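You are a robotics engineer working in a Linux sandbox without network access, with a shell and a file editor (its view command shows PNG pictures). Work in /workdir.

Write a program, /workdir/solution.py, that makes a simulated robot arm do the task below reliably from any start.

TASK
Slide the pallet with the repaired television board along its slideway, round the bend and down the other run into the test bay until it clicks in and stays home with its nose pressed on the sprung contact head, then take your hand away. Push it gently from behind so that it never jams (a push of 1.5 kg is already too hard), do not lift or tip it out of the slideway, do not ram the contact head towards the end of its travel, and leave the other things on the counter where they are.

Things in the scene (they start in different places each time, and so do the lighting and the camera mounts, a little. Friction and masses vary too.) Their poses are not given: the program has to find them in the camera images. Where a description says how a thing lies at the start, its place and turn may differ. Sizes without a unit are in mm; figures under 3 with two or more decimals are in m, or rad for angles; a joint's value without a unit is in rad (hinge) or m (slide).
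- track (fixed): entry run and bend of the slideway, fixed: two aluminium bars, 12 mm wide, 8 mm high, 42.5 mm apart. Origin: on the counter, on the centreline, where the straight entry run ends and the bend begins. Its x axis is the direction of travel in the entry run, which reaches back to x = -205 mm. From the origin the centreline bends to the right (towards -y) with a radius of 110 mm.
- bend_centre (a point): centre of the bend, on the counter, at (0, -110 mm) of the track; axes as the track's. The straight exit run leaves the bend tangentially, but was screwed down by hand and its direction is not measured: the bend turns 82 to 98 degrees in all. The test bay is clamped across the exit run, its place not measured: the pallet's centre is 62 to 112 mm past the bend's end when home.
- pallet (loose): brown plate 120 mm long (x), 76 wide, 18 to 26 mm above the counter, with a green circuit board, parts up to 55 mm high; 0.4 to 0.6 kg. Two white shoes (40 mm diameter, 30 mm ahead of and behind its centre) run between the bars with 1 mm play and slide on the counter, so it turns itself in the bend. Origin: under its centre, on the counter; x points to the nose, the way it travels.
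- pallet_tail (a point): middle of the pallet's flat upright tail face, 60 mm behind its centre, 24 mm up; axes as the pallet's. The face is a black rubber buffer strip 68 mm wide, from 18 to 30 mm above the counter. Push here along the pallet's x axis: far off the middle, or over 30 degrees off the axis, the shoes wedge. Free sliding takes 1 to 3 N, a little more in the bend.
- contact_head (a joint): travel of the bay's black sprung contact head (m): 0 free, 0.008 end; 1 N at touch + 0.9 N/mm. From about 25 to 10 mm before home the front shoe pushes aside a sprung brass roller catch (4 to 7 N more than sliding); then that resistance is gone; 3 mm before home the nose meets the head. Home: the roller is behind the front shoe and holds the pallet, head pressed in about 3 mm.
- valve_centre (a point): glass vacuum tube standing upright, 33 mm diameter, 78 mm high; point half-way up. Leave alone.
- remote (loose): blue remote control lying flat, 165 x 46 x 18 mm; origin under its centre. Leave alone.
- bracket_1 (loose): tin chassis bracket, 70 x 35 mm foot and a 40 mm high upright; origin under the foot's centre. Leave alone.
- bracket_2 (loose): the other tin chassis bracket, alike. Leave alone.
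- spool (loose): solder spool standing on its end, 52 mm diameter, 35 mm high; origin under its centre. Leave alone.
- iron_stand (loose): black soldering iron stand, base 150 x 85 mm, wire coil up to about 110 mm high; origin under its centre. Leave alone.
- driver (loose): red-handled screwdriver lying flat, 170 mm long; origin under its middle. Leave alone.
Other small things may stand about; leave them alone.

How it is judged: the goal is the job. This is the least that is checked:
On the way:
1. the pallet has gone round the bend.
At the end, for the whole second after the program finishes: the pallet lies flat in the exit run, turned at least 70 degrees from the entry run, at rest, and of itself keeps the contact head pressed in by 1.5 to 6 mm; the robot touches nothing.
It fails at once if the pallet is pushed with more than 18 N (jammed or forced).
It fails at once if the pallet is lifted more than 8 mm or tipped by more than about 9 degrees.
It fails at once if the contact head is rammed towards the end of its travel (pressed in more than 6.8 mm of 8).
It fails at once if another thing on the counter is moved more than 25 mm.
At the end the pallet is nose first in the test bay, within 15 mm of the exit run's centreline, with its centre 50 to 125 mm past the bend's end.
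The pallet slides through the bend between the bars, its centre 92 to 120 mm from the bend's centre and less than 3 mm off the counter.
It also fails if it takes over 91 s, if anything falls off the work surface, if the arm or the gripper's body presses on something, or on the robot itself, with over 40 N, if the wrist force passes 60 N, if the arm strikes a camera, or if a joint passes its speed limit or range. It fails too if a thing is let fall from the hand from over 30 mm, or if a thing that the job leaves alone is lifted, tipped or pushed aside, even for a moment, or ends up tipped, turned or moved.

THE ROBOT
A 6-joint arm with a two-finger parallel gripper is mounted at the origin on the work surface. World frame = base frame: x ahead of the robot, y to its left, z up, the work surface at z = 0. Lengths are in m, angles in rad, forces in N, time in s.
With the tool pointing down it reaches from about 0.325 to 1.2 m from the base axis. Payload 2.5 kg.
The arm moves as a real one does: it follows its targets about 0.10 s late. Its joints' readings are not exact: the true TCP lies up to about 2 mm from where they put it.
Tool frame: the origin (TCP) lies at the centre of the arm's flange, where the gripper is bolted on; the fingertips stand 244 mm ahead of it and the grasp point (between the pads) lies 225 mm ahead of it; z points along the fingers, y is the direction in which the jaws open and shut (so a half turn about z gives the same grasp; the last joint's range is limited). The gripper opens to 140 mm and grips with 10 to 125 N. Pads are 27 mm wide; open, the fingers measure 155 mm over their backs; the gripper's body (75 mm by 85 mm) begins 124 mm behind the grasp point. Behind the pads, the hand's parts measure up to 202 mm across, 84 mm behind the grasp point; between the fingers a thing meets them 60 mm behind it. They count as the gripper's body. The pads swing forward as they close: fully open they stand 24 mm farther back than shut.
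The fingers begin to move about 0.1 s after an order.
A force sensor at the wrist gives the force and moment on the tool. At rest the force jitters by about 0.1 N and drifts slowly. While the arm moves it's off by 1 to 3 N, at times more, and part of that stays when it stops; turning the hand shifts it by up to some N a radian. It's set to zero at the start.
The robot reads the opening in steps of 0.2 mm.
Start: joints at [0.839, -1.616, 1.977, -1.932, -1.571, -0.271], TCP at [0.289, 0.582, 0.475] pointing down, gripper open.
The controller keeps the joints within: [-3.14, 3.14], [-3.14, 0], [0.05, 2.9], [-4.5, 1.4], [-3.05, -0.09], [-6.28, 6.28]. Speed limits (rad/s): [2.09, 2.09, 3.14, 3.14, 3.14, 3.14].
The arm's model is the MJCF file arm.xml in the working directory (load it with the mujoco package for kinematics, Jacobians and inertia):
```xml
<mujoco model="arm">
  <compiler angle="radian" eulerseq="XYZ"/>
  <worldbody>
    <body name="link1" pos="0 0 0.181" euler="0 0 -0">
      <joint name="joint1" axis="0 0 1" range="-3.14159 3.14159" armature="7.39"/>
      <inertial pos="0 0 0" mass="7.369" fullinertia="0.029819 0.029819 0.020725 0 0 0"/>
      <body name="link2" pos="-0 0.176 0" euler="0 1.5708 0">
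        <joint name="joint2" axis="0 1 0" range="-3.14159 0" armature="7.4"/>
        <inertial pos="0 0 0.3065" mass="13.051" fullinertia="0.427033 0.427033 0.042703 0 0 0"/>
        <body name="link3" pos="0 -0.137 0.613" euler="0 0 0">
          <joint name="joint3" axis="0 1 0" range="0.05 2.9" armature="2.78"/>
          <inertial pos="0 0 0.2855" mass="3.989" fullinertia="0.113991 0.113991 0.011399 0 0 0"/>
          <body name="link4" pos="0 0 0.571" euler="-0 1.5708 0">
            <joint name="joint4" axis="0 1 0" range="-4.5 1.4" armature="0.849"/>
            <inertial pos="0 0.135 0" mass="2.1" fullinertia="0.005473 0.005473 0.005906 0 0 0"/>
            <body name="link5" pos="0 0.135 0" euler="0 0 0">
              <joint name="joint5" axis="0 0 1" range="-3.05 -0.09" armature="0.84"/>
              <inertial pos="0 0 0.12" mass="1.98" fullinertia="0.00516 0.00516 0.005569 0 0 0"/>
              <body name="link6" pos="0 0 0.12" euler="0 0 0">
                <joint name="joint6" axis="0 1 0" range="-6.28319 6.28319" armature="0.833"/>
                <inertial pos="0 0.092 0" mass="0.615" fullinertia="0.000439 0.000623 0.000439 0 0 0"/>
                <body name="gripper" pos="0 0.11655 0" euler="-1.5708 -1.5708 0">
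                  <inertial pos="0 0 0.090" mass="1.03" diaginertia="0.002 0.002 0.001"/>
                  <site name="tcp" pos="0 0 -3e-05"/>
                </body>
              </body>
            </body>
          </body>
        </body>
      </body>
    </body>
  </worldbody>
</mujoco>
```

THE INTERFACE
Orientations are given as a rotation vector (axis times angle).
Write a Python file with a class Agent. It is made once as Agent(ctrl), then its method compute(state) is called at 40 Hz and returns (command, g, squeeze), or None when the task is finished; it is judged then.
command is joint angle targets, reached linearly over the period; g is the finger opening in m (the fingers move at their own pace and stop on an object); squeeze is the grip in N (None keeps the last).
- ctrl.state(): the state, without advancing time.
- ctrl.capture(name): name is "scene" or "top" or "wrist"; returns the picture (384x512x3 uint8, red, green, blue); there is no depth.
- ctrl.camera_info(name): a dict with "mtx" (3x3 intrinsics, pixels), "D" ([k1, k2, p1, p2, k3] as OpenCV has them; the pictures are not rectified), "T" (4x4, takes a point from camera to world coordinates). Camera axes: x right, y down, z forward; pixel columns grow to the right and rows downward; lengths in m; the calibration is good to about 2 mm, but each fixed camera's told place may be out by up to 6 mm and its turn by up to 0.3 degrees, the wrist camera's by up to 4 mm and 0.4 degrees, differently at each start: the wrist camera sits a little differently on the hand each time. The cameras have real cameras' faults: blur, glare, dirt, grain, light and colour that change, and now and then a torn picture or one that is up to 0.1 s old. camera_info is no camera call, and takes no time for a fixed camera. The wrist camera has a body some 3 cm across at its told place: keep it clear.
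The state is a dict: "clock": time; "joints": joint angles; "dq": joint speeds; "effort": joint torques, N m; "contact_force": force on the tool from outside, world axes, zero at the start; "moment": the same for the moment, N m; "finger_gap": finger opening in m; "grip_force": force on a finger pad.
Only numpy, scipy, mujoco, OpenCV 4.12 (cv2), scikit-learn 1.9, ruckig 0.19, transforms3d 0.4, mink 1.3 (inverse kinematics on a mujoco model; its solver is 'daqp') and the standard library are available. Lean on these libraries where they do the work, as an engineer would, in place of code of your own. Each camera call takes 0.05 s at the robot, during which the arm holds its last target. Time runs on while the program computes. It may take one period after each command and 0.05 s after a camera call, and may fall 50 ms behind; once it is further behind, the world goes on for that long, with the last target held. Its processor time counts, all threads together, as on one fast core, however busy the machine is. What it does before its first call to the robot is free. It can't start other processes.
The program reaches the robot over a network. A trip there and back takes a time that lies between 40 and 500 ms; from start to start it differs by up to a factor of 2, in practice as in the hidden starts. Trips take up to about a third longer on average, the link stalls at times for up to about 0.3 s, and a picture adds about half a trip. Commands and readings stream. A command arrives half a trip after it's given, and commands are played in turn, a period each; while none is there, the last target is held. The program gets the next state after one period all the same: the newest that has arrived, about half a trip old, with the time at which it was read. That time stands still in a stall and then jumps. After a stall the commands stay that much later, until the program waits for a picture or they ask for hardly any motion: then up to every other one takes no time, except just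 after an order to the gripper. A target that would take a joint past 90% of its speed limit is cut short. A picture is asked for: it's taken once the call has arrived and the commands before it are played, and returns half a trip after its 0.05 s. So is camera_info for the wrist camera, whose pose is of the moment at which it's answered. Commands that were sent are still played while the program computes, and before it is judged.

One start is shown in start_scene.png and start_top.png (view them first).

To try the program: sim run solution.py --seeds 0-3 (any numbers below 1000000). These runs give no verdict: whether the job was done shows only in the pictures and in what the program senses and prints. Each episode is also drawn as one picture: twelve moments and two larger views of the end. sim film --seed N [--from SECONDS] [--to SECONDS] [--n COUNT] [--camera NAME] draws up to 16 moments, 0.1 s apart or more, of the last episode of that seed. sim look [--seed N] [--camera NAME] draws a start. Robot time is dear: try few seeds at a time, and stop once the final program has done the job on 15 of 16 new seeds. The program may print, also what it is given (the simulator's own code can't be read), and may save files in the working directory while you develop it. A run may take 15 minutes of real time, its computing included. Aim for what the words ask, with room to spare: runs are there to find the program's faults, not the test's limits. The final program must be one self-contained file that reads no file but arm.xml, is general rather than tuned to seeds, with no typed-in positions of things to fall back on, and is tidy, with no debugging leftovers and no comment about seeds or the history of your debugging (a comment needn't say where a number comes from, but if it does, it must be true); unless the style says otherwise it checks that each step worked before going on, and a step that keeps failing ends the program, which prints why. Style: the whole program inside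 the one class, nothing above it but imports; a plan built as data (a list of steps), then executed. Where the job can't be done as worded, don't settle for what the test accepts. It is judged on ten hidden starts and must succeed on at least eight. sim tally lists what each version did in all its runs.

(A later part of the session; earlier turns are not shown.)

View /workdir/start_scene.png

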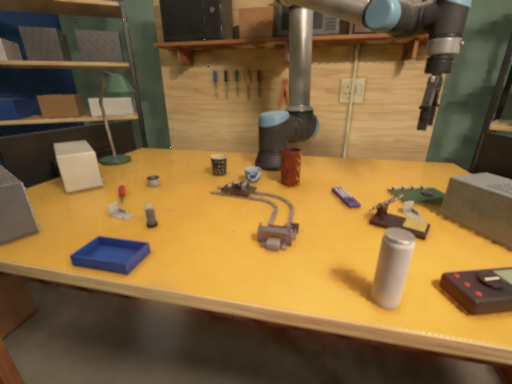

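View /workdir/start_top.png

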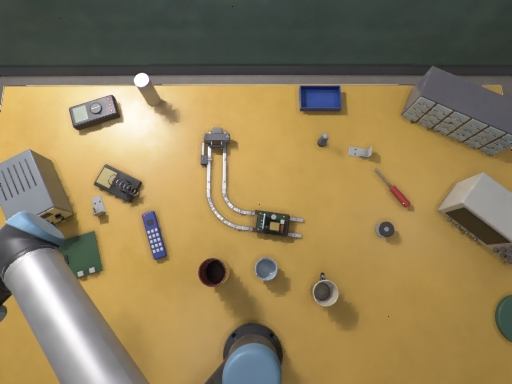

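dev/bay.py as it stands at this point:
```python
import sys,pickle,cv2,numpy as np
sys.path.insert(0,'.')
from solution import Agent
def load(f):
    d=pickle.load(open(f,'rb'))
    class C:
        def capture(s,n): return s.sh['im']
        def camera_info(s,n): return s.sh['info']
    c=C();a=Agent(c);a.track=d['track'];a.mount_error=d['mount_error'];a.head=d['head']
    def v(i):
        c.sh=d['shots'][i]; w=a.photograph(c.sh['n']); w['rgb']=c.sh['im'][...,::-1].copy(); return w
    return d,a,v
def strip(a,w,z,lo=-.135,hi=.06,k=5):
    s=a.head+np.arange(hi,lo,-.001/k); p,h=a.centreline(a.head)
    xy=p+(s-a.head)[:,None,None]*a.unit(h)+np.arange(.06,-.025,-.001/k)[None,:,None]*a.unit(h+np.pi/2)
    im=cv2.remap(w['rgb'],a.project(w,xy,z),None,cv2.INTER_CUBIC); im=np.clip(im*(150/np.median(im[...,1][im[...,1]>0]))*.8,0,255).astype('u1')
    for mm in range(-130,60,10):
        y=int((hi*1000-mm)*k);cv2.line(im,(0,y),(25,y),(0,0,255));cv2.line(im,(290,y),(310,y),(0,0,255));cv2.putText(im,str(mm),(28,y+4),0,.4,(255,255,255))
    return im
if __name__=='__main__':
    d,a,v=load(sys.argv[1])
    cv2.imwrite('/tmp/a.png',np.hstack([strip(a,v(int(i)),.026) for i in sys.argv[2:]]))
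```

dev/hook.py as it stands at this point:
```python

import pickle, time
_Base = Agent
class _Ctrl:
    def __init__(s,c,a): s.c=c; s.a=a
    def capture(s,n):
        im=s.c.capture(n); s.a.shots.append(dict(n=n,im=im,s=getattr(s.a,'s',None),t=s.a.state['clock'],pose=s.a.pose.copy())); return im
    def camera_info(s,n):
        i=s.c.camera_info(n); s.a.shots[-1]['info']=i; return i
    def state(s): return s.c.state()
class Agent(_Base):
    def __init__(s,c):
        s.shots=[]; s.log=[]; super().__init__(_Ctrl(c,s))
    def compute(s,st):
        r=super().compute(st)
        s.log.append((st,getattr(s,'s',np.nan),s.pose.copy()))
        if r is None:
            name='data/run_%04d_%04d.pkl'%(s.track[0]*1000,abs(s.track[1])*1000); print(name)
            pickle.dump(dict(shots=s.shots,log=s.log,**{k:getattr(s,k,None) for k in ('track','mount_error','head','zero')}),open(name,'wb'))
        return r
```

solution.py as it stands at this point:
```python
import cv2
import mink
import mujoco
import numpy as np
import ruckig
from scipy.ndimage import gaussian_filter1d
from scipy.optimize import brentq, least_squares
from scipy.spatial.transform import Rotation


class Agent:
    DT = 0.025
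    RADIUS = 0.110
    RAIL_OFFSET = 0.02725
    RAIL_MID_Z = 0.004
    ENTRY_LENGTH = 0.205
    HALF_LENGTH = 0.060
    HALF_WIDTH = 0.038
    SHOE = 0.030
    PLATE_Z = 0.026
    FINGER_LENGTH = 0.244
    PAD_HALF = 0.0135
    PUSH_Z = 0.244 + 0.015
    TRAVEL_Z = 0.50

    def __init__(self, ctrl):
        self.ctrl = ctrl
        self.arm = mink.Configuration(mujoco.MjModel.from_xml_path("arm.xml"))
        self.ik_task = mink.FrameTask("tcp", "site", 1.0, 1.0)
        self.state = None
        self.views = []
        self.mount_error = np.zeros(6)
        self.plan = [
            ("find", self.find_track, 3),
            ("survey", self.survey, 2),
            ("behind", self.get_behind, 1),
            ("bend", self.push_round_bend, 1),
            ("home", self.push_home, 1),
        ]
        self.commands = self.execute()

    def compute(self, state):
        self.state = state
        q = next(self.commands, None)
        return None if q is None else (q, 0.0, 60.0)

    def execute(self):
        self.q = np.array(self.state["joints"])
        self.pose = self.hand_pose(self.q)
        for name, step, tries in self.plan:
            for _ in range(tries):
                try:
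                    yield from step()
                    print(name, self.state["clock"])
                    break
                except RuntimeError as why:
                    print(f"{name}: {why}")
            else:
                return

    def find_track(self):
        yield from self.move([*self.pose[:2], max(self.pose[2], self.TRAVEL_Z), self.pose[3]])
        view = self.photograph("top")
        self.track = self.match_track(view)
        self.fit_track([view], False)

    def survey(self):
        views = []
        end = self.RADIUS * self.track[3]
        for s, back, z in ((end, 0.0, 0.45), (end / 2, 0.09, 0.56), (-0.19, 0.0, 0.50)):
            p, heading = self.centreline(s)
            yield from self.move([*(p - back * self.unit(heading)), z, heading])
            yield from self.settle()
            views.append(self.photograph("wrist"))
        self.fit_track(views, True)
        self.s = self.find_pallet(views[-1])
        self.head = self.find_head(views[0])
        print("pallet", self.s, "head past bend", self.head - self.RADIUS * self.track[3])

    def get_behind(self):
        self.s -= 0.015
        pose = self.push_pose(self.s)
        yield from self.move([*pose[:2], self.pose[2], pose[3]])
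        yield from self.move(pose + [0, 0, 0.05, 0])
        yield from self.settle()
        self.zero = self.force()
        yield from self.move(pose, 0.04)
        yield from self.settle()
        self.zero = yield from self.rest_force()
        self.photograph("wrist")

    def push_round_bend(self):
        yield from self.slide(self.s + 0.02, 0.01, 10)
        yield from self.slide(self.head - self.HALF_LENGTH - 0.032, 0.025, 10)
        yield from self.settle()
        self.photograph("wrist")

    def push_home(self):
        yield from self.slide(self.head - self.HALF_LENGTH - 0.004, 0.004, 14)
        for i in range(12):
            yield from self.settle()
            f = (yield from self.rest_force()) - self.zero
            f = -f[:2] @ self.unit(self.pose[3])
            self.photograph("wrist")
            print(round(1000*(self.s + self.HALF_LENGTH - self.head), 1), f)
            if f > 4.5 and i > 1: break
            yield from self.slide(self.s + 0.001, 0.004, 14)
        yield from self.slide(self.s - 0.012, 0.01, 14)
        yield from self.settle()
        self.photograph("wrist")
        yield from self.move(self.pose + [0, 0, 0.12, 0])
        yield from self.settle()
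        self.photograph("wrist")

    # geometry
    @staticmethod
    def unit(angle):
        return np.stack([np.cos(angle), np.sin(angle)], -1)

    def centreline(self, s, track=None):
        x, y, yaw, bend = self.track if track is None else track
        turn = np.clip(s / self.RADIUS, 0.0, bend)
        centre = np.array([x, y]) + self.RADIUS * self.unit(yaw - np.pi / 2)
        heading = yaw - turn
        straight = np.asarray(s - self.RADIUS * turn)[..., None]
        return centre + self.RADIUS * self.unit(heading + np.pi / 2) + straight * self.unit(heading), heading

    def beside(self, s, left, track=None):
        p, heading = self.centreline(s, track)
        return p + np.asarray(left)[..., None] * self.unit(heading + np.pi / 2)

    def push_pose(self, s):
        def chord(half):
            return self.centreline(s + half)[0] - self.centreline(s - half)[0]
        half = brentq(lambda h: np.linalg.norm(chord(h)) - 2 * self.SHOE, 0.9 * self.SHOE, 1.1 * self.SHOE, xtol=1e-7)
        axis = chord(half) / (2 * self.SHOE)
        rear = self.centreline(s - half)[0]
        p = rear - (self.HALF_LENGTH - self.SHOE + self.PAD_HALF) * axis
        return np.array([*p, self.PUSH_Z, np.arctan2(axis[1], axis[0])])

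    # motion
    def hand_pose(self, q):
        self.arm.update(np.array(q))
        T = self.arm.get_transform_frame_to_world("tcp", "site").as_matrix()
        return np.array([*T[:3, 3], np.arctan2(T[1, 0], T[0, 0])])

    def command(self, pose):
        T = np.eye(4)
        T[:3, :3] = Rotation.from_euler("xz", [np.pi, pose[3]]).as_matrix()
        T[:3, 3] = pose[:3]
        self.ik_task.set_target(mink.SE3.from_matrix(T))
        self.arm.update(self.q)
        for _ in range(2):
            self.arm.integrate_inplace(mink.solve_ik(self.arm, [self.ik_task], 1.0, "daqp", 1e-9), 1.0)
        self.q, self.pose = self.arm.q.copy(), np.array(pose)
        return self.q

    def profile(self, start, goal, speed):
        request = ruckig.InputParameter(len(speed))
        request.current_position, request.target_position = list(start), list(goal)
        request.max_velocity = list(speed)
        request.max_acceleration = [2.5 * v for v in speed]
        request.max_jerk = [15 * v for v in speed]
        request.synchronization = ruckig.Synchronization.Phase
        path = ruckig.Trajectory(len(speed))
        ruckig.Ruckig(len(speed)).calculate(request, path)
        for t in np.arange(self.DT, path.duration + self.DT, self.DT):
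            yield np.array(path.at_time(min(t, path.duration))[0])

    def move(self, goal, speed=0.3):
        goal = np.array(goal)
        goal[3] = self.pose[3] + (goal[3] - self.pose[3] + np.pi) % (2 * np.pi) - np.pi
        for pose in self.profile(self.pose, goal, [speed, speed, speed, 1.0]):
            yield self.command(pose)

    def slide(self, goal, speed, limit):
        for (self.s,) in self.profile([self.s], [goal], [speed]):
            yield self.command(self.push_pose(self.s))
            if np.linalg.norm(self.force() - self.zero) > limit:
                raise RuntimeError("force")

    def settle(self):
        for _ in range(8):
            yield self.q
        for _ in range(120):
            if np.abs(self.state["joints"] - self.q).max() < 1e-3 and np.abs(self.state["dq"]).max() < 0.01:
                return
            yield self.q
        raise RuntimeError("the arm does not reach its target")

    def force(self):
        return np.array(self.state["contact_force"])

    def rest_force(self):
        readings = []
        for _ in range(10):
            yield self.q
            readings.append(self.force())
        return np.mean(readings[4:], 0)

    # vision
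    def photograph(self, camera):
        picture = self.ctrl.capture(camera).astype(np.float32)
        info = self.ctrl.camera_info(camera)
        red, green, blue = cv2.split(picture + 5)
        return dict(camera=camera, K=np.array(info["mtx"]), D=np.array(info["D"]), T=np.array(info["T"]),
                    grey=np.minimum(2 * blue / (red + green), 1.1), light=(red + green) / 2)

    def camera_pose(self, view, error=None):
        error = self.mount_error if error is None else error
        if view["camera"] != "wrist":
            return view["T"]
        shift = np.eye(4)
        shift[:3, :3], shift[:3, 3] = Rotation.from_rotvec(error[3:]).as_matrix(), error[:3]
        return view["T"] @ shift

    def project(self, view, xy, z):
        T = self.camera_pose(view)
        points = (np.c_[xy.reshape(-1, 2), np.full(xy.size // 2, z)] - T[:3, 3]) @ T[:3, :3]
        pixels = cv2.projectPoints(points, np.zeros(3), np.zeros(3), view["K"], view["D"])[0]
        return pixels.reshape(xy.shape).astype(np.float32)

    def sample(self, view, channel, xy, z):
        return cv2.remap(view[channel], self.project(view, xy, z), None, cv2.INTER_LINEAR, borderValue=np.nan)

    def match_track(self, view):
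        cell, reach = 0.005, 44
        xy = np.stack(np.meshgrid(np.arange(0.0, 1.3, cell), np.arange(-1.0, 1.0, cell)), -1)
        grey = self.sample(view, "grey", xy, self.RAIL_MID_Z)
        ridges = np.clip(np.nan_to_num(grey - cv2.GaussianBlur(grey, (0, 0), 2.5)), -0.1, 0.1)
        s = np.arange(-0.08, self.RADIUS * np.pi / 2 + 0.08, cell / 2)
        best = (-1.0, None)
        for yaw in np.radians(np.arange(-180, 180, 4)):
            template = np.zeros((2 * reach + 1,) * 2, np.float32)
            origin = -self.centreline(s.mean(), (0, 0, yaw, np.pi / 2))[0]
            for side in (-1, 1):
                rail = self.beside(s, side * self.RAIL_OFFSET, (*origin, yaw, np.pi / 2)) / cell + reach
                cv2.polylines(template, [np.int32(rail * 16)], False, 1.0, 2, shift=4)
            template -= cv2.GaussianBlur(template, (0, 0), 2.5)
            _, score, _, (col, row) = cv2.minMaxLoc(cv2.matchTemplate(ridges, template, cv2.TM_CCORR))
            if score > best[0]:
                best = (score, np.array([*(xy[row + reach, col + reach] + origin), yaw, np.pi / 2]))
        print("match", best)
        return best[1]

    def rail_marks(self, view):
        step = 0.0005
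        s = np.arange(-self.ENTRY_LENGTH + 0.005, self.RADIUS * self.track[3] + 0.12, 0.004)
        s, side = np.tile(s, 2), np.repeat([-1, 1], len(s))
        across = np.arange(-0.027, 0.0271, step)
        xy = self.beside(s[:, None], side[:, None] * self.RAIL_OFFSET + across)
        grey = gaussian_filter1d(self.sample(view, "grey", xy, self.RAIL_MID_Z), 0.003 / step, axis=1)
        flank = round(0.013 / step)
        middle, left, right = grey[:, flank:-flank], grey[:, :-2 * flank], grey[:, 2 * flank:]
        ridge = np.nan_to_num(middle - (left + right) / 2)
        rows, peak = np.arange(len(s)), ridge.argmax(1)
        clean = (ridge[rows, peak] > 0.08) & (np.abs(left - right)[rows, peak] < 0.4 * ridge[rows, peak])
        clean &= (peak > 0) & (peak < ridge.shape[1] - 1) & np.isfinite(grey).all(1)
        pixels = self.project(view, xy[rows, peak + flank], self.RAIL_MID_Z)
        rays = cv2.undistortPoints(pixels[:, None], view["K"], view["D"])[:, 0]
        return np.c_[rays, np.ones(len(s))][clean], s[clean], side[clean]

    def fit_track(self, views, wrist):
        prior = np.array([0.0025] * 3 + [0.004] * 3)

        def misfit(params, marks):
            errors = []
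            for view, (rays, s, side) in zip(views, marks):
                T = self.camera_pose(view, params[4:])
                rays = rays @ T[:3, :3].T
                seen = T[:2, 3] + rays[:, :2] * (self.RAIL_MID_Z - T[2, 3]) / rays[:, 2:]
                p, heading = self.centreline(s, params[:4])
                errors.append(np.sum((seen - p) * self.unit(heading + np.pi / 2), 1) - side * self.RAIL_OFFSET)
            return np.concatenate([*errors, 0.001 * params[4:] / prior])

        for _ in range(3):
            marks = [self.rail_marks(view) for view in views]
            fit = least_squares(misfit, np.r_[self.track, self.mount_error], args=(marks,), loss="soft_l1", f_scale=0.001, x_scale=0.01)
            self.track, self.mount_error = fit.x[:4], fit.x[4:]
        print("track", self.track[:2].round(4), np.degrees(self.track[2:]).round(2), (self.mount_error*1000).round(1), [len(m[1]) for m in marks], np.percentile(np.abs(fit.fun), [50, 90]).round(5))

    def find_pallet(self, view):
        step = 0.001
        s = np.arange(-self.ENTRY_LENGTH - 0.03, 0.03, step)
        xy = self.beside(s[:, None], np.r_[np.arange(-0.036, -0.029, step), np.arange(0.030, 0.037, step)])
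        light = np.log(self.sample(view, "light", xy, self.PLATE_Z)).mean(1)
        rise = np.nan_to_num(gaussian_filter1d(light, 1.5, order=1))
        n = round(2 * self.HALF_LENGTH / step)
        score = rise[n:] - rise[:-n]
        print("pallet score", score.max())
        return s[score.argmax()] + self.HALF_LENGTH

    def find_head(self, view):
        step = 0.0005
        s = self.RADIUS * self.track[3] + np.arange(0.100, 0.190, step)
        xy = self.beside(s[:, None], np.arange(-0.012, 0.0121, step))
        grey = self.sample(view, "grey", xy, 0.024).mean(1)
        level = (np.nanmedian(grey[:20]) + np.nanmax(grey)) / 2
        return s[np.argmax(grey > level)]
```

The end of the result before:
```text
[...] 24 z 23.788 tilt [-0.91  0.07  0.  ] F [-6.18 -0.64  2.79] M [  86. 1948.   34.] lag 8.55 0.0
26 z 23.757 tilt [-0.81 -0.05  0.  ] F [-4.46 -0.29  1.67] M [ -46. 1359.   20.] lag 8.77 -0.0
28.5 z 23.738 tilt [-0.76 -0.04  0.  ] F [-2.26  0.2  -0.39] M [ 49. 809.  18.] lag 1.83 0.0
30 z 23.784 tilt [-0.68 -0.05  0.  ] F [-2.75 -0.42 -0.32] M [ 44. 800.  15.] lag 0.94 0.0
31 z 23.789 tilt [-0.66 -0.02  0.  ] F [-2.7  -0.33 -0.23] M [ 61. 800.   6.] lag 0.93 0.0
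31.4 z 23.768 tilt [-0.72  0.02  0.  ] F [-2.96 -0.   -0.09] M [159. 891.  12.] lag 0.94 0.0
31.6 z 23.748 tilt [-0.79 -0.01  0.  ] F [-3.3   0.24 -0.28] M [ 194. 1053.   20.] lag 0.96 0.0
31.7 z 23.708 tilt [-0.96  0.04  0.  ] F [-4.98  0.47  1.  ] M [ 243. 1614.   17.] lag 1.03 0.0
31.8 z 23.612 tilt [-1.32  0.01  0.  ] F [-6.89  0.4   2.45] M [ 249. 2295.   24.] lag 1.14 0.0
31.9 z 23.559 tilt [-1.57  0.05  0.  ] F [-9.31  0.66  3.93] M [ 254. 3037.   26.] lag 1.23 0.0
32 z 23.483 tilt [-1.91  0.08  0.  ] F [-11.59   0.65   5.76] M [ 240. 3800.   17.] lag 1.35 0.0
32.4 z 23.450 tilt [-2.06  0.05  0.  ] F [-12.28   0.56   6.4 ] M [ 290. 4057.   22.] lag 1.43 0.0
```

```bash
cd /workdir; python - <<'E'
s=open('solution.py').read()
s=s.replace("RAIL_MID_Z = 0.004","RAIL_MID_Z = 0.0075").replace("((end, 0.0, 0.45)","((end + 0.03, 0.0, 0.47)")
s=s.replace("self.views = []","self.lift = 0.0; self.push = 0.0")
a=s.index("    def push_home");b=s.index("    # geometry")
s=s[:a]+'''    def push_home(self):
        yield from self.slide(self.s - 0.003, 0.01, 14)
        yield from self.settle()
        self.zero = yield from self.rest_force()
        yield from self.slide(self.head - self.HALF_LENGTH - 0.027, 0.005, 14)
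        yield from self.slide(self.head - self.HALF_LENGTH - 0.019, 0.0015, 14)
        yield from self.slide(self.head - self.HALF_LENGTH - 0.004, 0.003, 14)
        low = 99
        for i in range(800):
            self.s += 0.001 * self.DT
            yield self.lean()
            low = min(low, self.push)
            if self.push > low + 3.0 or self.s + self.HALF_LENGTH - self.head > 0.012: break
        yield from self.settle()
        self.photograph("wrist")
        yield from self.slide(self.s - 0.008, 0.003, 14)
        yield from self.settle()
        self.photograph("wrist")
        yield from self.move(self.pose + [0, 0, 0.12, 0])
        yield from self.move(self.push_pose(self.s + 0.06) + [0, 0, 0.12, 0])
        yield from self.settle()
        self.photograph("wrist")

    def lean(self):
        f = self.force() - self.zero
        self.push += 0.25 * (-f[:2] @ self.unit(self.pose[3]) - self.push)
        self.lift = np.clip(self.lift + 3e-5 * (f[2] - 0.3) * self.DT, -0.001, 0.001)
        return self.command(self.push_pose(self.s) + [0, 0, self.lift + 3.5e-5 * self.push, 0])

'''+s[b:]
s=s.replace("yield self.command(self.push_pose(self.s))","yield self.lean()").replace("max() < 1e-3","max() < 4e-3")
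open('solution.py','w').write(s)
E
cat solution.py dev/hook.py > dev/logged.py; rm data/run*; sim run dev/logged.py --seeds 1-2; python dev/plot.py data/run*
```

View /tmp/a.png

```text
seed 1: ran (56.16 s, 0.38 s of it while the program computed)
  peaks (forces smoothed over 0.04 s; joint_speed as a share of its limit): {'wrist_N': 9.01, 'joint_speed': 0.49}
  printed:
    match (29.462032318115234, array([ 0.43004487, -0.00760285,  1.32645023,  1.57079633]))
    track [ 0.4259 -0.0191] [82.2 95.2] [0. 0. 0. 0. 0. 0.] [202] [5.0e-05 5.4e-04]
    find 0.5417
    track [ 0.4321 -0.0298] [81.7  95.11] [ 2.4 -0.1  2.3  7.9  4.7 -0.3] [131, 184, 70] [7.00e-05 2.11e-03]
    pallet score 0.19053513
    pallet -0.09499999999999992 head past bend 0.15950000000000003
    survey 6.9917
    behind 11.3833
    bend 28.5417
    home 54.55
    data/run_0432_0029.pkl
seed 2: ran (54.87 s, 0.34 s of it while the program computed)
  peaks (forces smoothed over 0.04 s; joint_speed as a share of its limit): {'wrist_N': 10.7, 'joint_speed': 0.48}
  printed:
    match (30.34988784790039, array([0.48004487, 0.00239715, 1.32645023, 1.57079633]))
    track [ 0.4787 -0.0042] [80.77 97.59] [0. 0. 0. 0. 0. 0.] [205] [0.00044 0.00101]
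    find 0.5417
    track [ 0.4739 -0.0069] [80.03 97.16] [-0.2 -3.9 -0.3  3.6  0.1 -2. ] [80, 177, 63] [7.0e-05 9.6e-04]
    pallet score 0.10875776
    pallet -0.11599999999999994 head past bend 0.133
    survey 7.0167
    behind 11.5417
    bend 28.6583
    home 53.2667
    data/run_0473_0006.pkl
seed 1 drawn, picture: /workdir/pics/film_6_1.png
seed 2 drawn, picture: /workdir/pics/film_6_2.png
2 run
```

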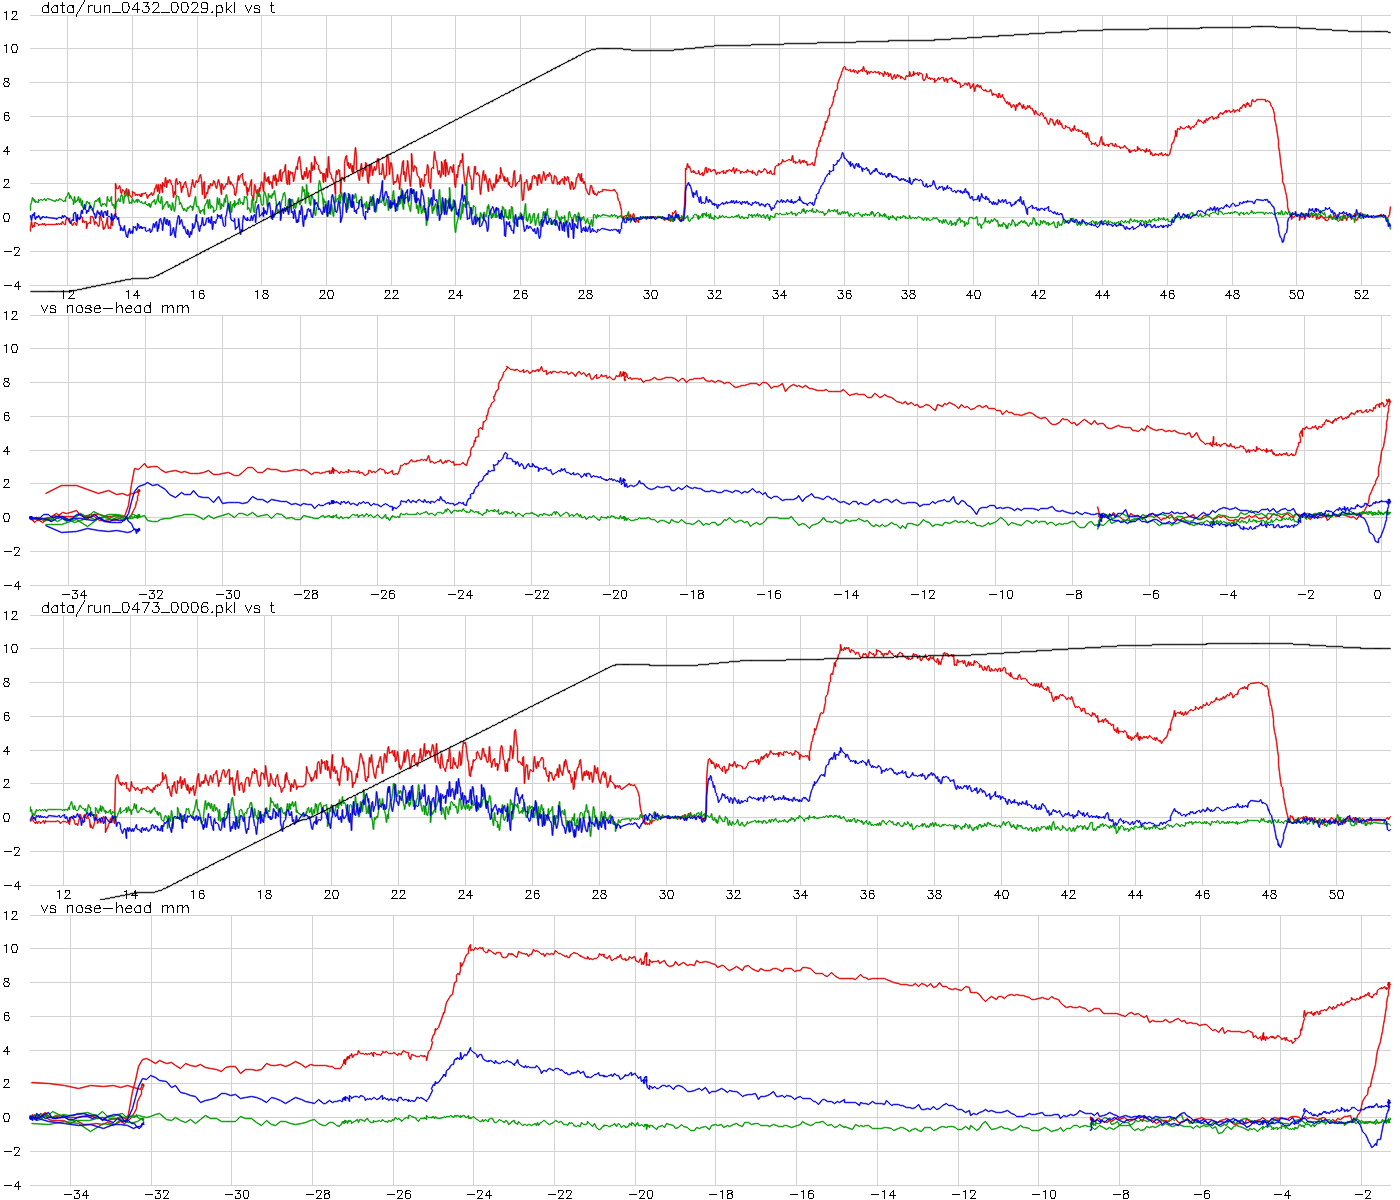

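```bash
cd /workdir; python dev/bay.py data/run_0432_0029.pkl 1 8; cp /tmp/a.png /tmp/b.png;  python dev/bay.py data/run_0473_0006.pkl 1 8; python -c "
import cv2,numpy as np
cv2.imwrite('/tmp/a.png',np.hstack([cv2.imread('/tmp/b.png'),cv2.imread('/tmp/a.png')])[:650])"
```

View /tmp/a.png

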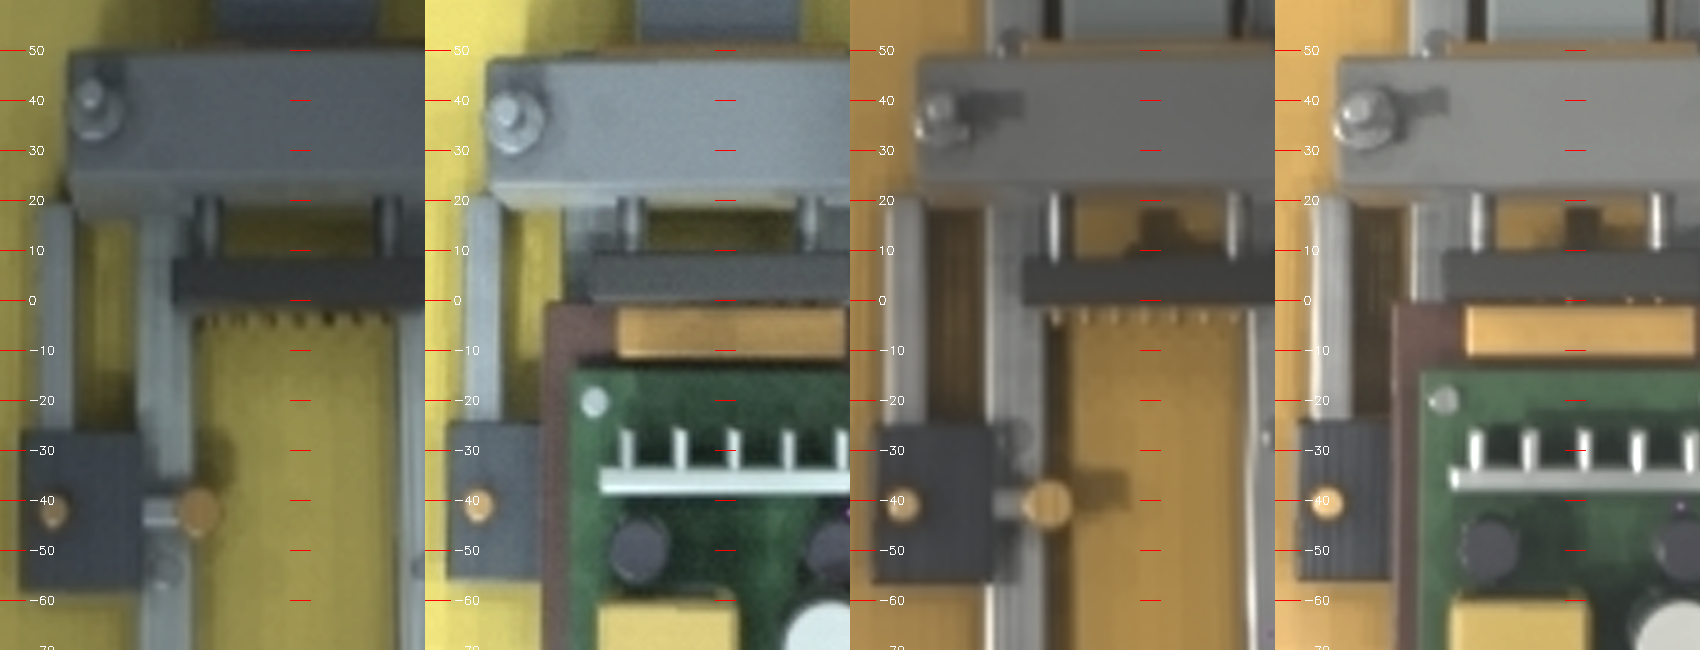

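```bash
cd /workdir; cat > solution.py <<'E'
import cv2
import mink
import mujoco
import numpy as np
import ruckig
from scipy.ndimage import gaussian_filter1d
from scipy.optimize import brentq, least_squares
from scipy.signal import find_peaks
from scipy.spatial.transform import Rotation


class Agent:
    """Pushes the pallet round the slideway and into the test bay with the shut fingers.

    The cameras give the slideway, the pallet and the bay; the last 30 mm are done by touch.
    A hand pose is (x, y, z, yaw) of the TCP with the tool pointing down. The track is
    (x, y, yaw, bend angle), and s is the distance along its centreline from the bend's start.
    A step is a generator of joint targets that raises RuntimeError if its check fails.
    """

    DT = 0.025
    LAST_RETRY_TIME = 70.0

    # Slideway, pallet and bay
    RADIUS = 0.110
    ENTRY_LENGTH = 0.205
    RAIL_OFFSET = 0.02725
    RAIL_Z = 0.0075
    HALF_LENGTH = 0.060
    SHOE_OFFSET = 0.030
    PLATE_Z = 0.026
    CATCH_TO_HEAD = 0.0215      # travel from meeting the roller to meeting the head

    # Hand
    SQUEEZE = 60.0
    PAD_HALF_WIDTH = 0.0135
    PUSH_Z = 0.244 + 0.016      # fingertips above the bars, pads across the whole tail face
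    HOVER_Z = 0.39
    TRAVEL_Z = 0.50
    STANDOFF = 0.015

    # Pushing
    FORCE_LIMIT = 13.0
    PRESS_DEPTH = 0.0038
    SAG_PER_NEWTON = 7e-5
    LIFT_GAIN = 6e-5            # m/s for each newton with which the fingers bear down

    def __init__(self, ctrl):
        self.ctrl = ctrl
        self.arm = mink.Configuration(mujoco.MjModel.from_xml_path("arm.xml"))
        self.ik_task = mink.FrameTask("tcp", "site", 1.0, 1.0)
        self.state = self.q = self.pose = None
        self.track = self.bay_view = self.bay_pose = None
        self.mount_error = np.zeros(6)
        self.pallet = self.head = None      # s of the pallet's centre and the head's face, as seen
        self.catch = self.touch = None      # s of the pallet on meeting roller and head, as felt
        self.s = None                       # s of the pallet that the hand's target corresponds to
        self.zero, self.load, self.lift = np.zeros(3), np.zeros(3), 0.0
        self.trace = []                     # (measured s, push) since the last tare
        self.plan = [
            dict(name="find the slideway", run=self.find_track, tries=3),
            dict(name="survey slideway, pallet and bay", run=self.survey, tries=2),
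            dict(name="line up over the tail", run=self.line_up, tries=3),
            dict(name="lower the fingers", run=self.lower, tries=2, recover=self.rise),
            dict(name="push round the bend", run=self.push_to_bay, tries=3, recover=self.back_off),
            dict(name="meet the catch", run=self.meet_catch, tries=2, recover=self.back_off),
            dict(name="push on to the head", run=self.meet_head, tries=2, recover=self.back_off),
            dict(name="press home and let go", run=self.press_home, tries=2),
            dict(name="take the hand away", run=self.withdraw, tries=1),
            dict(name="look at the head", run=self.inspect, tries=3),
        ]
        self.targets = self.execute()

    def compute(self, state):
        self.state = state
        q = next(self.targets, None)
        return None if q is None else (q, 0.0, self.SQUEEZE)

    def execute(self):
        self.q = np.array(self.state["joints"])
        self.pose = self.measured_pose()
        for step in self.plan:
            if not (yield from self.attempt(step)):
                print(f"Stopped: could not {step['name']}.")
                yield from self.withdraw()
                return
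        print("Done: the pallet is home.")

    def attempt(self, step):
        for _ in range(step["tries"]):
            try:
                yield from step["run"]()
                return True
            except RuntimeError as why:
                print(f"{step['name']}: {why}")
            if "recover" in step:
                yield from step["recover"]()
            if self.state["clock"] > self.LAST_RETRY_TIME:
                break
        return False

    @staticmethod
    def require(condition, why):
        if not condition:
            raise RuntimeError(why)

    # ------------------------------------------------------------------ steps

    def find_track(self):
        yield from self.move([*self.pose[:2], self.TRAVEL_Z, self.pose[3]])
        view = self.photograph("top")
        self.track = self.match_track(view)
        self.fit_track([view])

    def survey(self):
        """Wrist pictures at different turns of the hand, which also reveal the camera's mounting error."""
        end = self.bend_end()
        self.bay_pose = self.pose_over(end + 0.085, self.HOVER_Z)
        yield from self.move(self.pose_over(end + 0.085, self.TRAVEL_Z))
        views = []
        for pose in (self.bay_pose, self.pose_over(end - 0.02, 0.52),
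                     self.pose_over(0.02, 0.56), self.pose_over(-0.19, 0.50)):
            views.append((yield from self.look_from(pose)))
        self.fit_track(views)
        self.bay_view = views[0]
        self.head = self.find_head(self.bay_view)
        self.pallet = self.find_pallet(views[-1], -self.ENTRY_LENGTH / 2, 0.08)
        print(f"Bend {np.degrees(self.track[3]):.1f} deg, head {1000 * (self.head - self.bend_end()):.0f} mm past it.")

    def line_up(self):
        """A second, closer look must agree with the first before the fingers go down."""
        self.s = self.pallet - self.STANDOFF
        x, y, _, yaw = self.push_pose(self.s)
        view = yield from self.look_from([x, y, self.HOVER_Z, yaw])
        before, self.pallet = self.pallet, self.find_pallet(view, self.pallet, 0.04)
        self.require(abs(self.pallet - before) < 0.005, "two looks at the pallet disagree")

    def lower(self):
        goal = self.push_pose(self.s)
        yield from self.move(goal + [0, 0, 0.035, 0])
        yield from self.tare()
        for q in self.move(goal, 0.025):
            yield q
            self.feel()
            self.require(np.linalg.norm(self.load) < 5.0, "the fingers met something on the way down")

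    def push_to_bay(self):
        """Ends a little short of the roller."""
        goal = self.head - self.HALF_LENGTH - self.CATCH_TO_HEAD - 0.014
        yield from self.tare()
        yield from self.slide(min(self.s + self.STANDOFF + 0.005, goal), 0.012)
        yield from self.slide(goal, 0.025)
        yield from self.back_off()
        yield from self.settle()
        self.pallet = self.find_pallet(self.photograph("wrist"), goal, 0.015)
        self.require(abs(self.pallet - goal) < 0.008, "the pallet is not in front of the fingers")
        self.pallet = goal

    def meet_catch(self):
        yield from self.tare()
        yield from self.slide(self.pallet + 0.005, 0.005)
        sliding = self.push()
        met = yield from self.slide(self.pallet + 0.024, 0.0015, lambda: self.push() > sliding + 2.5)
        self.require(met, "no roller catch was felt")
        self.catch = self.trace[-1][0]

    def meet_head(self):
        """The push falls steadily as the roller passes the shoe, then steps up at the head."""
        expected = self.catch + self.CATCH_TO_HEAD
        yield from self.slide(self.catch + 0.002, 0.001)
        yield from self.slide(expected - 0.005, 0.003)

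        def rise_since_lowest():
            s, push = np.array(self.trace).T
            near = s > expected - 0.0045
            return s[near], push[near] - np.minimum.accumulate(push[near])

        self.trace.clear()
        met = yield from self.slide(expected + 0.004, 0.0012, lambda: np.any(rise_since_lowest()[1] > 1.2))
        self.require(met, "the contact head was not felt")
        s, rise = rise_since_lowest()
        self.touch = s[rise < 0.5][-1]
        print(f"Head met {1000 * (self.touch - self.catch):.1f} mm after the catch.")

    def press_home(self):
        """Where the fingers come free on the way back is where the pallet stays of itself."""
        yield from self.slide(self.touch + self.PRESS_DEPTH, 0.0015)
        yield from self.settle()
        free = yield from self.slide(self.touch - 0.002, -0.001, lambda: self.push() < 1.2)
        held = self.trace[-1][0] - self.touch
        self.require(free and held > 0.002, "the pallet springs back from the head")
        print(f"By touch the head stays pressed in {1000 * held:.1f} mm.")

    def withdraw(self):
        if self.pose[2] < self.PUSH_Z + 0.005:
            yield from self.back_off()
        yield from self.rise()

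    def inspect(self):
        view = yield from self.look_from(self.bay_pose)
        pressed = self.head_back_edge(view) - self.head_back_edge(self.bay_view)
        self.require(0.0015 < pressed < 0.006, f"the head looks pressed in {1000 * pressed:.1f} mm")
        print(f"By sight the head stays pressed in {1000 * pressed:.1f} mm.")

    def back_off(self):
        for (self.s,) in self.profile([self.s], [self.s - 0.006], [0.012]):
            yield self.command(self.push_pose(self.s) + [0, 0, self.pose[2] - self.PUSH_Z, 0])

    def rise(self):
        yield from self.move([*self.pose[:2], max(self.pose[2], self.HOVER_Z), self.pose[3]], 0.15)

    # --------------------------------------------------------------- geometry

    @staticmethod
    def unit(angle):
        return np.stack([np.cos(angle), np.sin(angle)], -1)

    def bend_end(self):
        return self.RADIUS * self.track[3]

    def centreline(self, s, track=None):
        """Point and heading at s."""
        x, y, yaw, bend = self.track if track is None else track
        turn = np.clip(s / self.RADIUS, 0.0, bend)
        heading = yaw - turn
        centre = np.array([x, y]) + self.RADIUS * self.unit(yaw - np.pi / 2)
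        straight = np.asarray(s - self.RADIUS * turn)[..., None]
        return centre + self.RADIUS * self.unit(heading + np.pi / 2) + straight * self.unit(heading), heading

    def beside(self, s, left, track=None):
        point, heading = self.centreline(s, track)
        return point + np.asarray(left)[..., None] * self.unit(heading + np.pi / 2)

    def pose_over(self, s, z):
        point, heading = self.centreline(s)
        return np.array([*point, z, heading])

    def push_pose(self, s):
        """Hand square against the middle of the tail of a pallet whose shoes straddle s."""
        def chord(half):
            return self.centreline(s + half)[0] - self.centreline(s - half)[0]

        shoe = self.SHOE_OFFSET
        half = brentq(lambda h: np.linalg.norm(chord(h)) - 2 * shoe, 0.9 * shoe, 1.1 * shoe, xtol=1e-7)
        axis = chord(half) / (2 * shoe)
        point = self.centreline(s - half)[0] - (self.HALF_LENGTH - shoe + self.PAD_HALF_WIDTH) * axis
        return np.array([*point, self.PUSH_Z, np.arctan2(axis[1], axis[0])])

    # ------------------------------------------------------- motion and touch

    def measured_pose(self):
        self.arm.update(np.array(self.state["joints"]))
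        T = self.arm.get_transform_frame_to_world("tcp", "site").as_matrix()
        return np.array([*T[:3, 3], np.arctan2(T[1, 0], T[0, 0])])

    def command(self, pose):
        T = np.eye(4)
        T[:3, :3] = Rotation.from_euler("xz", [np.pi, pose[3]]).as_matrix()
        T[:3, 3] = pose[:3]
        self.ik_task.set_target(mink.SE3.from_matrix(T))
        self.arm.update(self.q)
        for _ in range(2):
            self.arm.integrate_inplace(mink.solve_ik(self.arm, [self.ik_task], 1.0, "daqp", 1e-9), 1.0)
        self.q, self.pose = self.arm.q.copy(), np.array(pose)
        return self.q

    def profile(self, start, goal, speeds):
        """Jerk-limited straight line from rest to rest, one point for each period."""
        request = ruckig.InputParameter(len(speeds))
        request.current_position, request.target_position = list(start), list(goal)
        request.max_velocity = list(speeds)
        request.max_acceleration = [2.5 * v for v in speeds]
        request.max_jerk = [15.0 * v for v in speeds]
        request.synchronization = ruckig.Synchronization.Phase
        path = ruckig.Trajectory(len(speeds))
        ruckig.Ruckig(len(speeds)).calculate(request, path)
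        for t in np.arange(self.DT, path.duration + self.DT, self.DT):
            yield np.array(path.at_time(min(t, path.duration))[0])

    def move(self, goal, speed=0.3):
        goal = np.array(goal)
        goal[3] = self.pose[3] + (goal[3] - self.pose[3] + np.pi) % (2 * np.pi) - np.pi
        for pose in self.profile(self.pose, goal, [speed, speed, speed, 1.0]):
            yield self.command(pose)

    def slide(self, goal, speed, until=None):
        """Moves the fingers along the pallet's path; True if `until` ended the move early.

        The fingertips sag under load and would drag the tail down by friction, making the
        pallet harder to push, so their height yields to the force.
        """
        for (self.s,) in self.profile([self.s], [goal], [speed]):
            self.lift = np.clip(self.lift + self.LIFT_GAIN * (self.load[2] - 0.3) * self.DT, -0.001, 0.001)
            yield self.command(self.push_pose(self.s) + [0, 0, self.lift + self.SAG_PER_NEWTON * self.push(), 0])
            self.feel()
            lag = (self.pose - self.measured_pose())[:2] @ self.unit(self.pose[3])
            self.trace.append((self.s - lag, self.push()))
            force = np.linalg.norm(self.load)
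            self.require(force < self.FORCE_LIMIT, f"the pallet resists with {force:.1f} N")
            if until and until():
                return True
        return False

    def settle(self):
        for count in range(160):
            yield self.q
            still = np.abs(self.state["dq"]).max() < 0.01
            if count >= 8 and still and np.linalg.norm((self.pose - self.measured_pose())[:3]) < 0.001:
                return
        raise RuntimeError("the arm does not reach its target")

    def tare(self):
        """Zeroes the force with the fingers free and at rest."""
        yield from self.settle()
        readings = []
        for _ in range(12):
            yield self.q
            readings.append(self.state["contact_force"])
        self.zero, self.load, self.lift = np.mean(readings[4:], 0), np.zeros(3), 0.0
        self.trace.clear()

    def feel(self):
        self.load += 0.25 * (self.state["contact_force"] - self.zero - self.load)

    def push(self):
        return -self.load[:2] @ self.unit(self.pose[3])

    # ----------------------------------------------------------------- vision

    def look_from(self, pose):
        yield from self.move(pose)
        yield from self.settle()
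        return self.photograph("wrist")

    def photograph(self, camera):
        """"grey" is low on the yellow counter, lit or shaded, and near 1 on metal and black parts."""
        red, green, blue = cv2.split(self.ctrl.capture(camera).astype(np.float32) + 5)
        info = self.ctrl.camera_info(camera)
        return dict(camera=camera, K=np.array(info["mtx"]), D=np.array(info["D"]), T=np.array(info["T"]),
                    grey=np.minimum(2 * blue / (red + green), 1.1), light=np.log(red + green))

    @staticmethod
    def camera_pose(view, mount_error):
        shift = np.eye(4)
        if view["camera"] == "wrist":
            shift[:3, :3], shift[:3, 3] = Rotation.from_rotvec(mount_error[3:]).as_matrix(), mount_error[:3]
        return view["T"] @ shift

    def project(self, view, xy, z):
        T = self.camera_pose(view, self.mount_error)
        points = (np.c_[xy.reshape(-1, 2), np.full(xy.size // 2, z)] - T[:3, 3]) @ T[:3, :3]
        pixels = cv2.projectPoints(points, np.zeros(3), np.zeros(3), view["K"], view["D"])[0]
        return pixels.reshape(xy.shape).astype(np.float32)

    def sample(self, view, channel, xy, z):
        """The channel at a grid of points at height z; NaN outside the picture."""
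        return cv2.remap(view[channel], self.project(view, xy, z), None, cv2.INTER_LINEAR, borderValue=np.nan)

    def match_track(self, view):
        """Rough track: the best match, at any place and turn within reach, to a drawing of the bars."""
        cell, half = 0.005, 44
        xy = np.stack(np.meshgrid(np.arange(0.0, 1.3, cell), np.arange(-1.0, 1.0, cell)), -1)
        grey = self.sample(view, "grey", xy, self.RAIL_Z)
        ridges = np.clip(np.nan_to_num(grey - cv2.GaussianBlur(grey, (0, 0), 2.5)), -0.1, 0.1)
        s = np.arange(-0.08, self.RADIUS * np.pi / 2 + 0.08, cell / 2)
        matches = []
        for bend in np.radians([85, 95]):
            for yaw in np.radians(np.arange(-180, 180, 4)):
                origin = -self.centreline(s.mean(), (0, 0, yaw, bend))[0]
                drawing = np.zeros((2 * half + 1, 2 * half + 1), np.float32)
                for side in (-1, 1):
                    rail = self.beside(s, side * self.RAIL_OFFSET, (*origin, yaw, bend)) / cell + half
                    cv2.polylines(drawing, [np.int32(rail * 16)], False, 1.0, 2, shift=4)
                drawing -= cv2.GaussianBlur(drawing, (0, 0), 2.5)
                _, score, _, (col, row) = cv2.minMaxLoc(cv2.matchTemplate(ridges, drawing, cv2.TM_CCORR))
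                matches.append((score, *(xy[row + half, col + half] + origin), yaw, bend))
        return np.array(max(matches)[1:])

    def rail_marks(self, view, reach):
        """Camera rays to the middles of the bars, sought within `reach` of where the track puts them."""
        step, flank = 0.0005, 26
        s = np.arange(-self.ENTRY_LENGTH + 0.005, self.bend_end() + 0.12, 0.004)
        s, side = np.tile(s, 2), np.repeat([-1, 1], len(s))
        across = step * np.arange(-flank - round(reach / step), flank + round(reach / step) + 1)
        xy = self.beside(s[:, None], side[:, None] * self.RAIL_OFFSET + across)
        grey = gaussian_filter1d(self.sample(view, "grey", xy, self.RAIL_Z), 0.003 / step, axis=1)
        middle, left, right = grey[:, flank:-flank], grey[:, :-2 * flank], grey[:, 2 * flank:]
        ridge = np.nan_to_num(middle - (left + right) / 2)
        rows, peak = np.arange(len(s)), ridge.argmax(1)
        clean = (ridge[rows, peak] > 0.08) & (np.abs(left - right)[rows, peak] < 0.4 * ridge[rows, peak])
        clean &= (peak > 0) & (peak < ridge.shape[1] - 1) & np.isfinite(grey).all(1)
        pixels = self.project(view, xy[rows, peak + flank], self.RAIL_Z)
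        rays = cv2.undistortPoints(pixels[:, None], view["K"], view["D"])[:, 0]
        return np.c_[rays, np.ones(len(s))][clean], s[clean], side[clean]

    def fit_track(self, views):
        """Refines the track and the wrist camera's mounting error together."""
        mount_spread = np.array([0.0025] * 3 + [0.004] * 3)
        noise = 0.001

        def misfit(params, marks):
            errors = [noise * params[4:] / mount_spread]
            for view, (rays, s, side) in zip(views, marks):
                T = self.camera_pose(view, params[4:])
                rays = rays @ T[:3, :3].T
                seen = T[:2, 3] + rays[:, :2] * (self.RAIL_Z - T[2, 3]) / rays[:, 2:]
                point, heading = self.centreline(s, params[:4])
                errors.append(np.sum((seen - point) * self.unit(heading + np.pi / 2), 1) - side * self.RAIL_OFFSET)
            return np.concatenate(errors)

        for reach in (0.02, 0.014, 0.007, 0.003):
            marks = [self.rail_marks(view, reach) for view in views]
            s = np.concatenate([mark[1] for mark in marks])
            counts = np.histogram(s, [-np.inf, 0.0, self.bend_end(), np.inf])[0]
            self.require(np.all(counts >= [6, 25, 12]), "too little of the bars can be seen")
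            fit = least_squares(misfit, np.r_[self.track, self.mount_error], args=(marks,),
                                loss="soft_l1", f_scale=noise, x_scale=0.01)
            self.track, self.mount_error = fit.x[:4], fit.x[4:]
        self.require(78 < np.degrees(self.track[3]) < 102, "what was seen is not shaped like the slideway")

    def find_pallet(self, view, near, reach):
        """s of the pallet's centre on a straight, from the dark plate's ends along its two sides."""
        step = 0.001
        point, heading = self.centreline(near)
        along = np.arange(-reach - self.HALF_LENGTH, reach + self.HALF_LENGTH, step)
        sides = np.r_[np.arange(-0.035, -0.026, step), np.arange(0.027, 0.036, step)]
        xy = point + along[:, None, None] * self.unit(heading) + sides[:, None] * self.unit(heading + np.pi / 2)
        light = self.sample(view, "light", xy, self.PLATE_Z).mean(1)
        slope = np.nan_to_num(gaussian_filter1d(light, 2.0, order=1))
        length = round(2 * self.HALF_LENGTH / step)
        score = slope[length:] - slope[:-length]
        self.require(score.max() > 0.04, "the pallet cannot be seen")
        return near + along[score.argmax()] + self.HALF_LENGTH

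    def grey_slope(self, view, s):
        """How "grey" changes along the strip between the bars, per metre."""
        xy = self.beside(s[:, None], np.linspace(-0.012, 0.012, 25))
        grey = self.sample(view, "grey", xy, self.PLATE_Z).mean(1)
        step = s[1] - s[0]
        return np.nan_to_num(gaussian_filter1d(grey, 0.001 / step, order=1)) / step

    def find_head(self, view):
        """s of the head's face: the first thing across the exit run."""
        s = self.bend_end() + np.arange(0.105, 0.185, 0.0002)
        slope = self.grey_slope(view, s)
        edges = find_peaks(slope, height=max(15.0, 0.45 * slope.max()))[0]
        self.require(len(edges) > 0, "the contact head cannot be seen")
        return s[edges[0]]

    def head_back_edge(self, view):
        """s of the head's back, behind which the counter shows again."""
        s = self.head + np.arange(0.004, 0.019, 0.0001)
        return s[self.grey_slope(view, s).argmin()]
E
sed -i 's/self.touch - 0.002, -0.001/self.touch - 0.002, 0.001/; s/""""grey" is low on the yellow counter, lit or shaded, and near 1 on metal and black parts."""/"""The grey channel is low on the yellow counter, lit or shaded, and near 1 on metal and black."""/; s/How "grey" changes/How the grey channel changes/' solution.py
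sed -i "s/s=getattr(s.a,'s',None)/s=s.a.s/; s/getattr(s,'s',np.nan)/s.s/; s/'head','zero'/'head','zero','catch','touch'/" dev/hook.py
cat solution.py dev/hook.py > dev/logged.py; rm data/run*; sim run dev/logged.py --seeds 3-6; python dev/plot.py data/run*
```

View /tmp/a.png

```text
seed 3: ran (67.58 s, 0.53 s of it while the program computed)
  peaks (forces smoothed over 0.04 s; joint_speed as a share of its limit): {'wrist_N': 9.27, 'joint_speed': 0.38}
  printed:
    Bend 95.2 deg, head 155 mm past it.
    Head met 21.8 mm after the catch.
    By touch the head stays pressed in 2.3 mm.
    By sight the head stays pressed in 2.6 mm.
    Done: the pallet is home.
    data/run_0464_0043.pkl
seed 4: ran (66.49 s, 0.68 s of it while the program computed)
  peaks (forces smoothed over 0.04 s; joint_speed as a share of its limit): {'wrist_N': 7.97, 'joint_speed': 0.36}
  printed:
    Bend 95.1 deg, head 163 mm past it.
    Head met 21.1 mm after the catch.
    By touch the head stays pressed in 2.4 mm.
    By sight the head stays pressed in 3.6 mm.
    Done: the pallet is home.
    data/run_0484_0047.pkl
seed 5: ran (64.67 s, 0.53 s of it while the program computed)
  peaks (forces smoothed over 0.04 s; joint_speed as a share of its limit): {'wrist_N': 8.86, 'joint_speed': 0.35}
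  printed:
    Bend 97.3 deg, head 123 mm past it.
    Head met 21.4 mm after the catch.
    By touch the head stays pressed in 2.3 mm.
    By sight the head stays pressed in 3.9 mm.
    Done: the pallet is home.
    data/run_0480_0130.pkl
seed 6: ran (74.59 s, 0.64 s of it while the program computed)
  peaks (forces smoothed over 0.04 s; joint_speed as a share of its limit): {'wrist_N': 15.61, 'joint_speed': 0.38}
  printed:
    Bend 91.9 deg, head 153 mm past it.
    push on to the head: the pallet resists with 13.3 N
    Head met 24.5 mm after the catch.
    By touch the head stays pressed in 2.2 mm.
    By sight the head stays pressed in 3.2 mm.
    Done: the pallet is home.
    data/run_0470_0018.pkl
seed 3 drawn, picture: /workdir/pics/film_10_3.png
seed 4 drawn, picture: /workdir/pics/film_10_4.png
seed 5 drawn, picture: /workdir/pics/film_10_5.png
seed 6 drawn, picture: /workdir/pics/film_10_6.png
4 run
Traceback (most recent call last):
  File "/workdir/dev/plot.py", line 18, in <module>
    t=np.array([l[0]['clock'] for l in log]);P=np.array([a.hand_pose(l[0]['joints']) for l in log]);F=np.array([l[0]['contact_force'] for l in log])-d['zero']
                                                         ^^^^^^^^^^^
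AttributeError: 'Agent' object has no attribute 'hand_pose'. Did you mean: 'bay_pose'?
```

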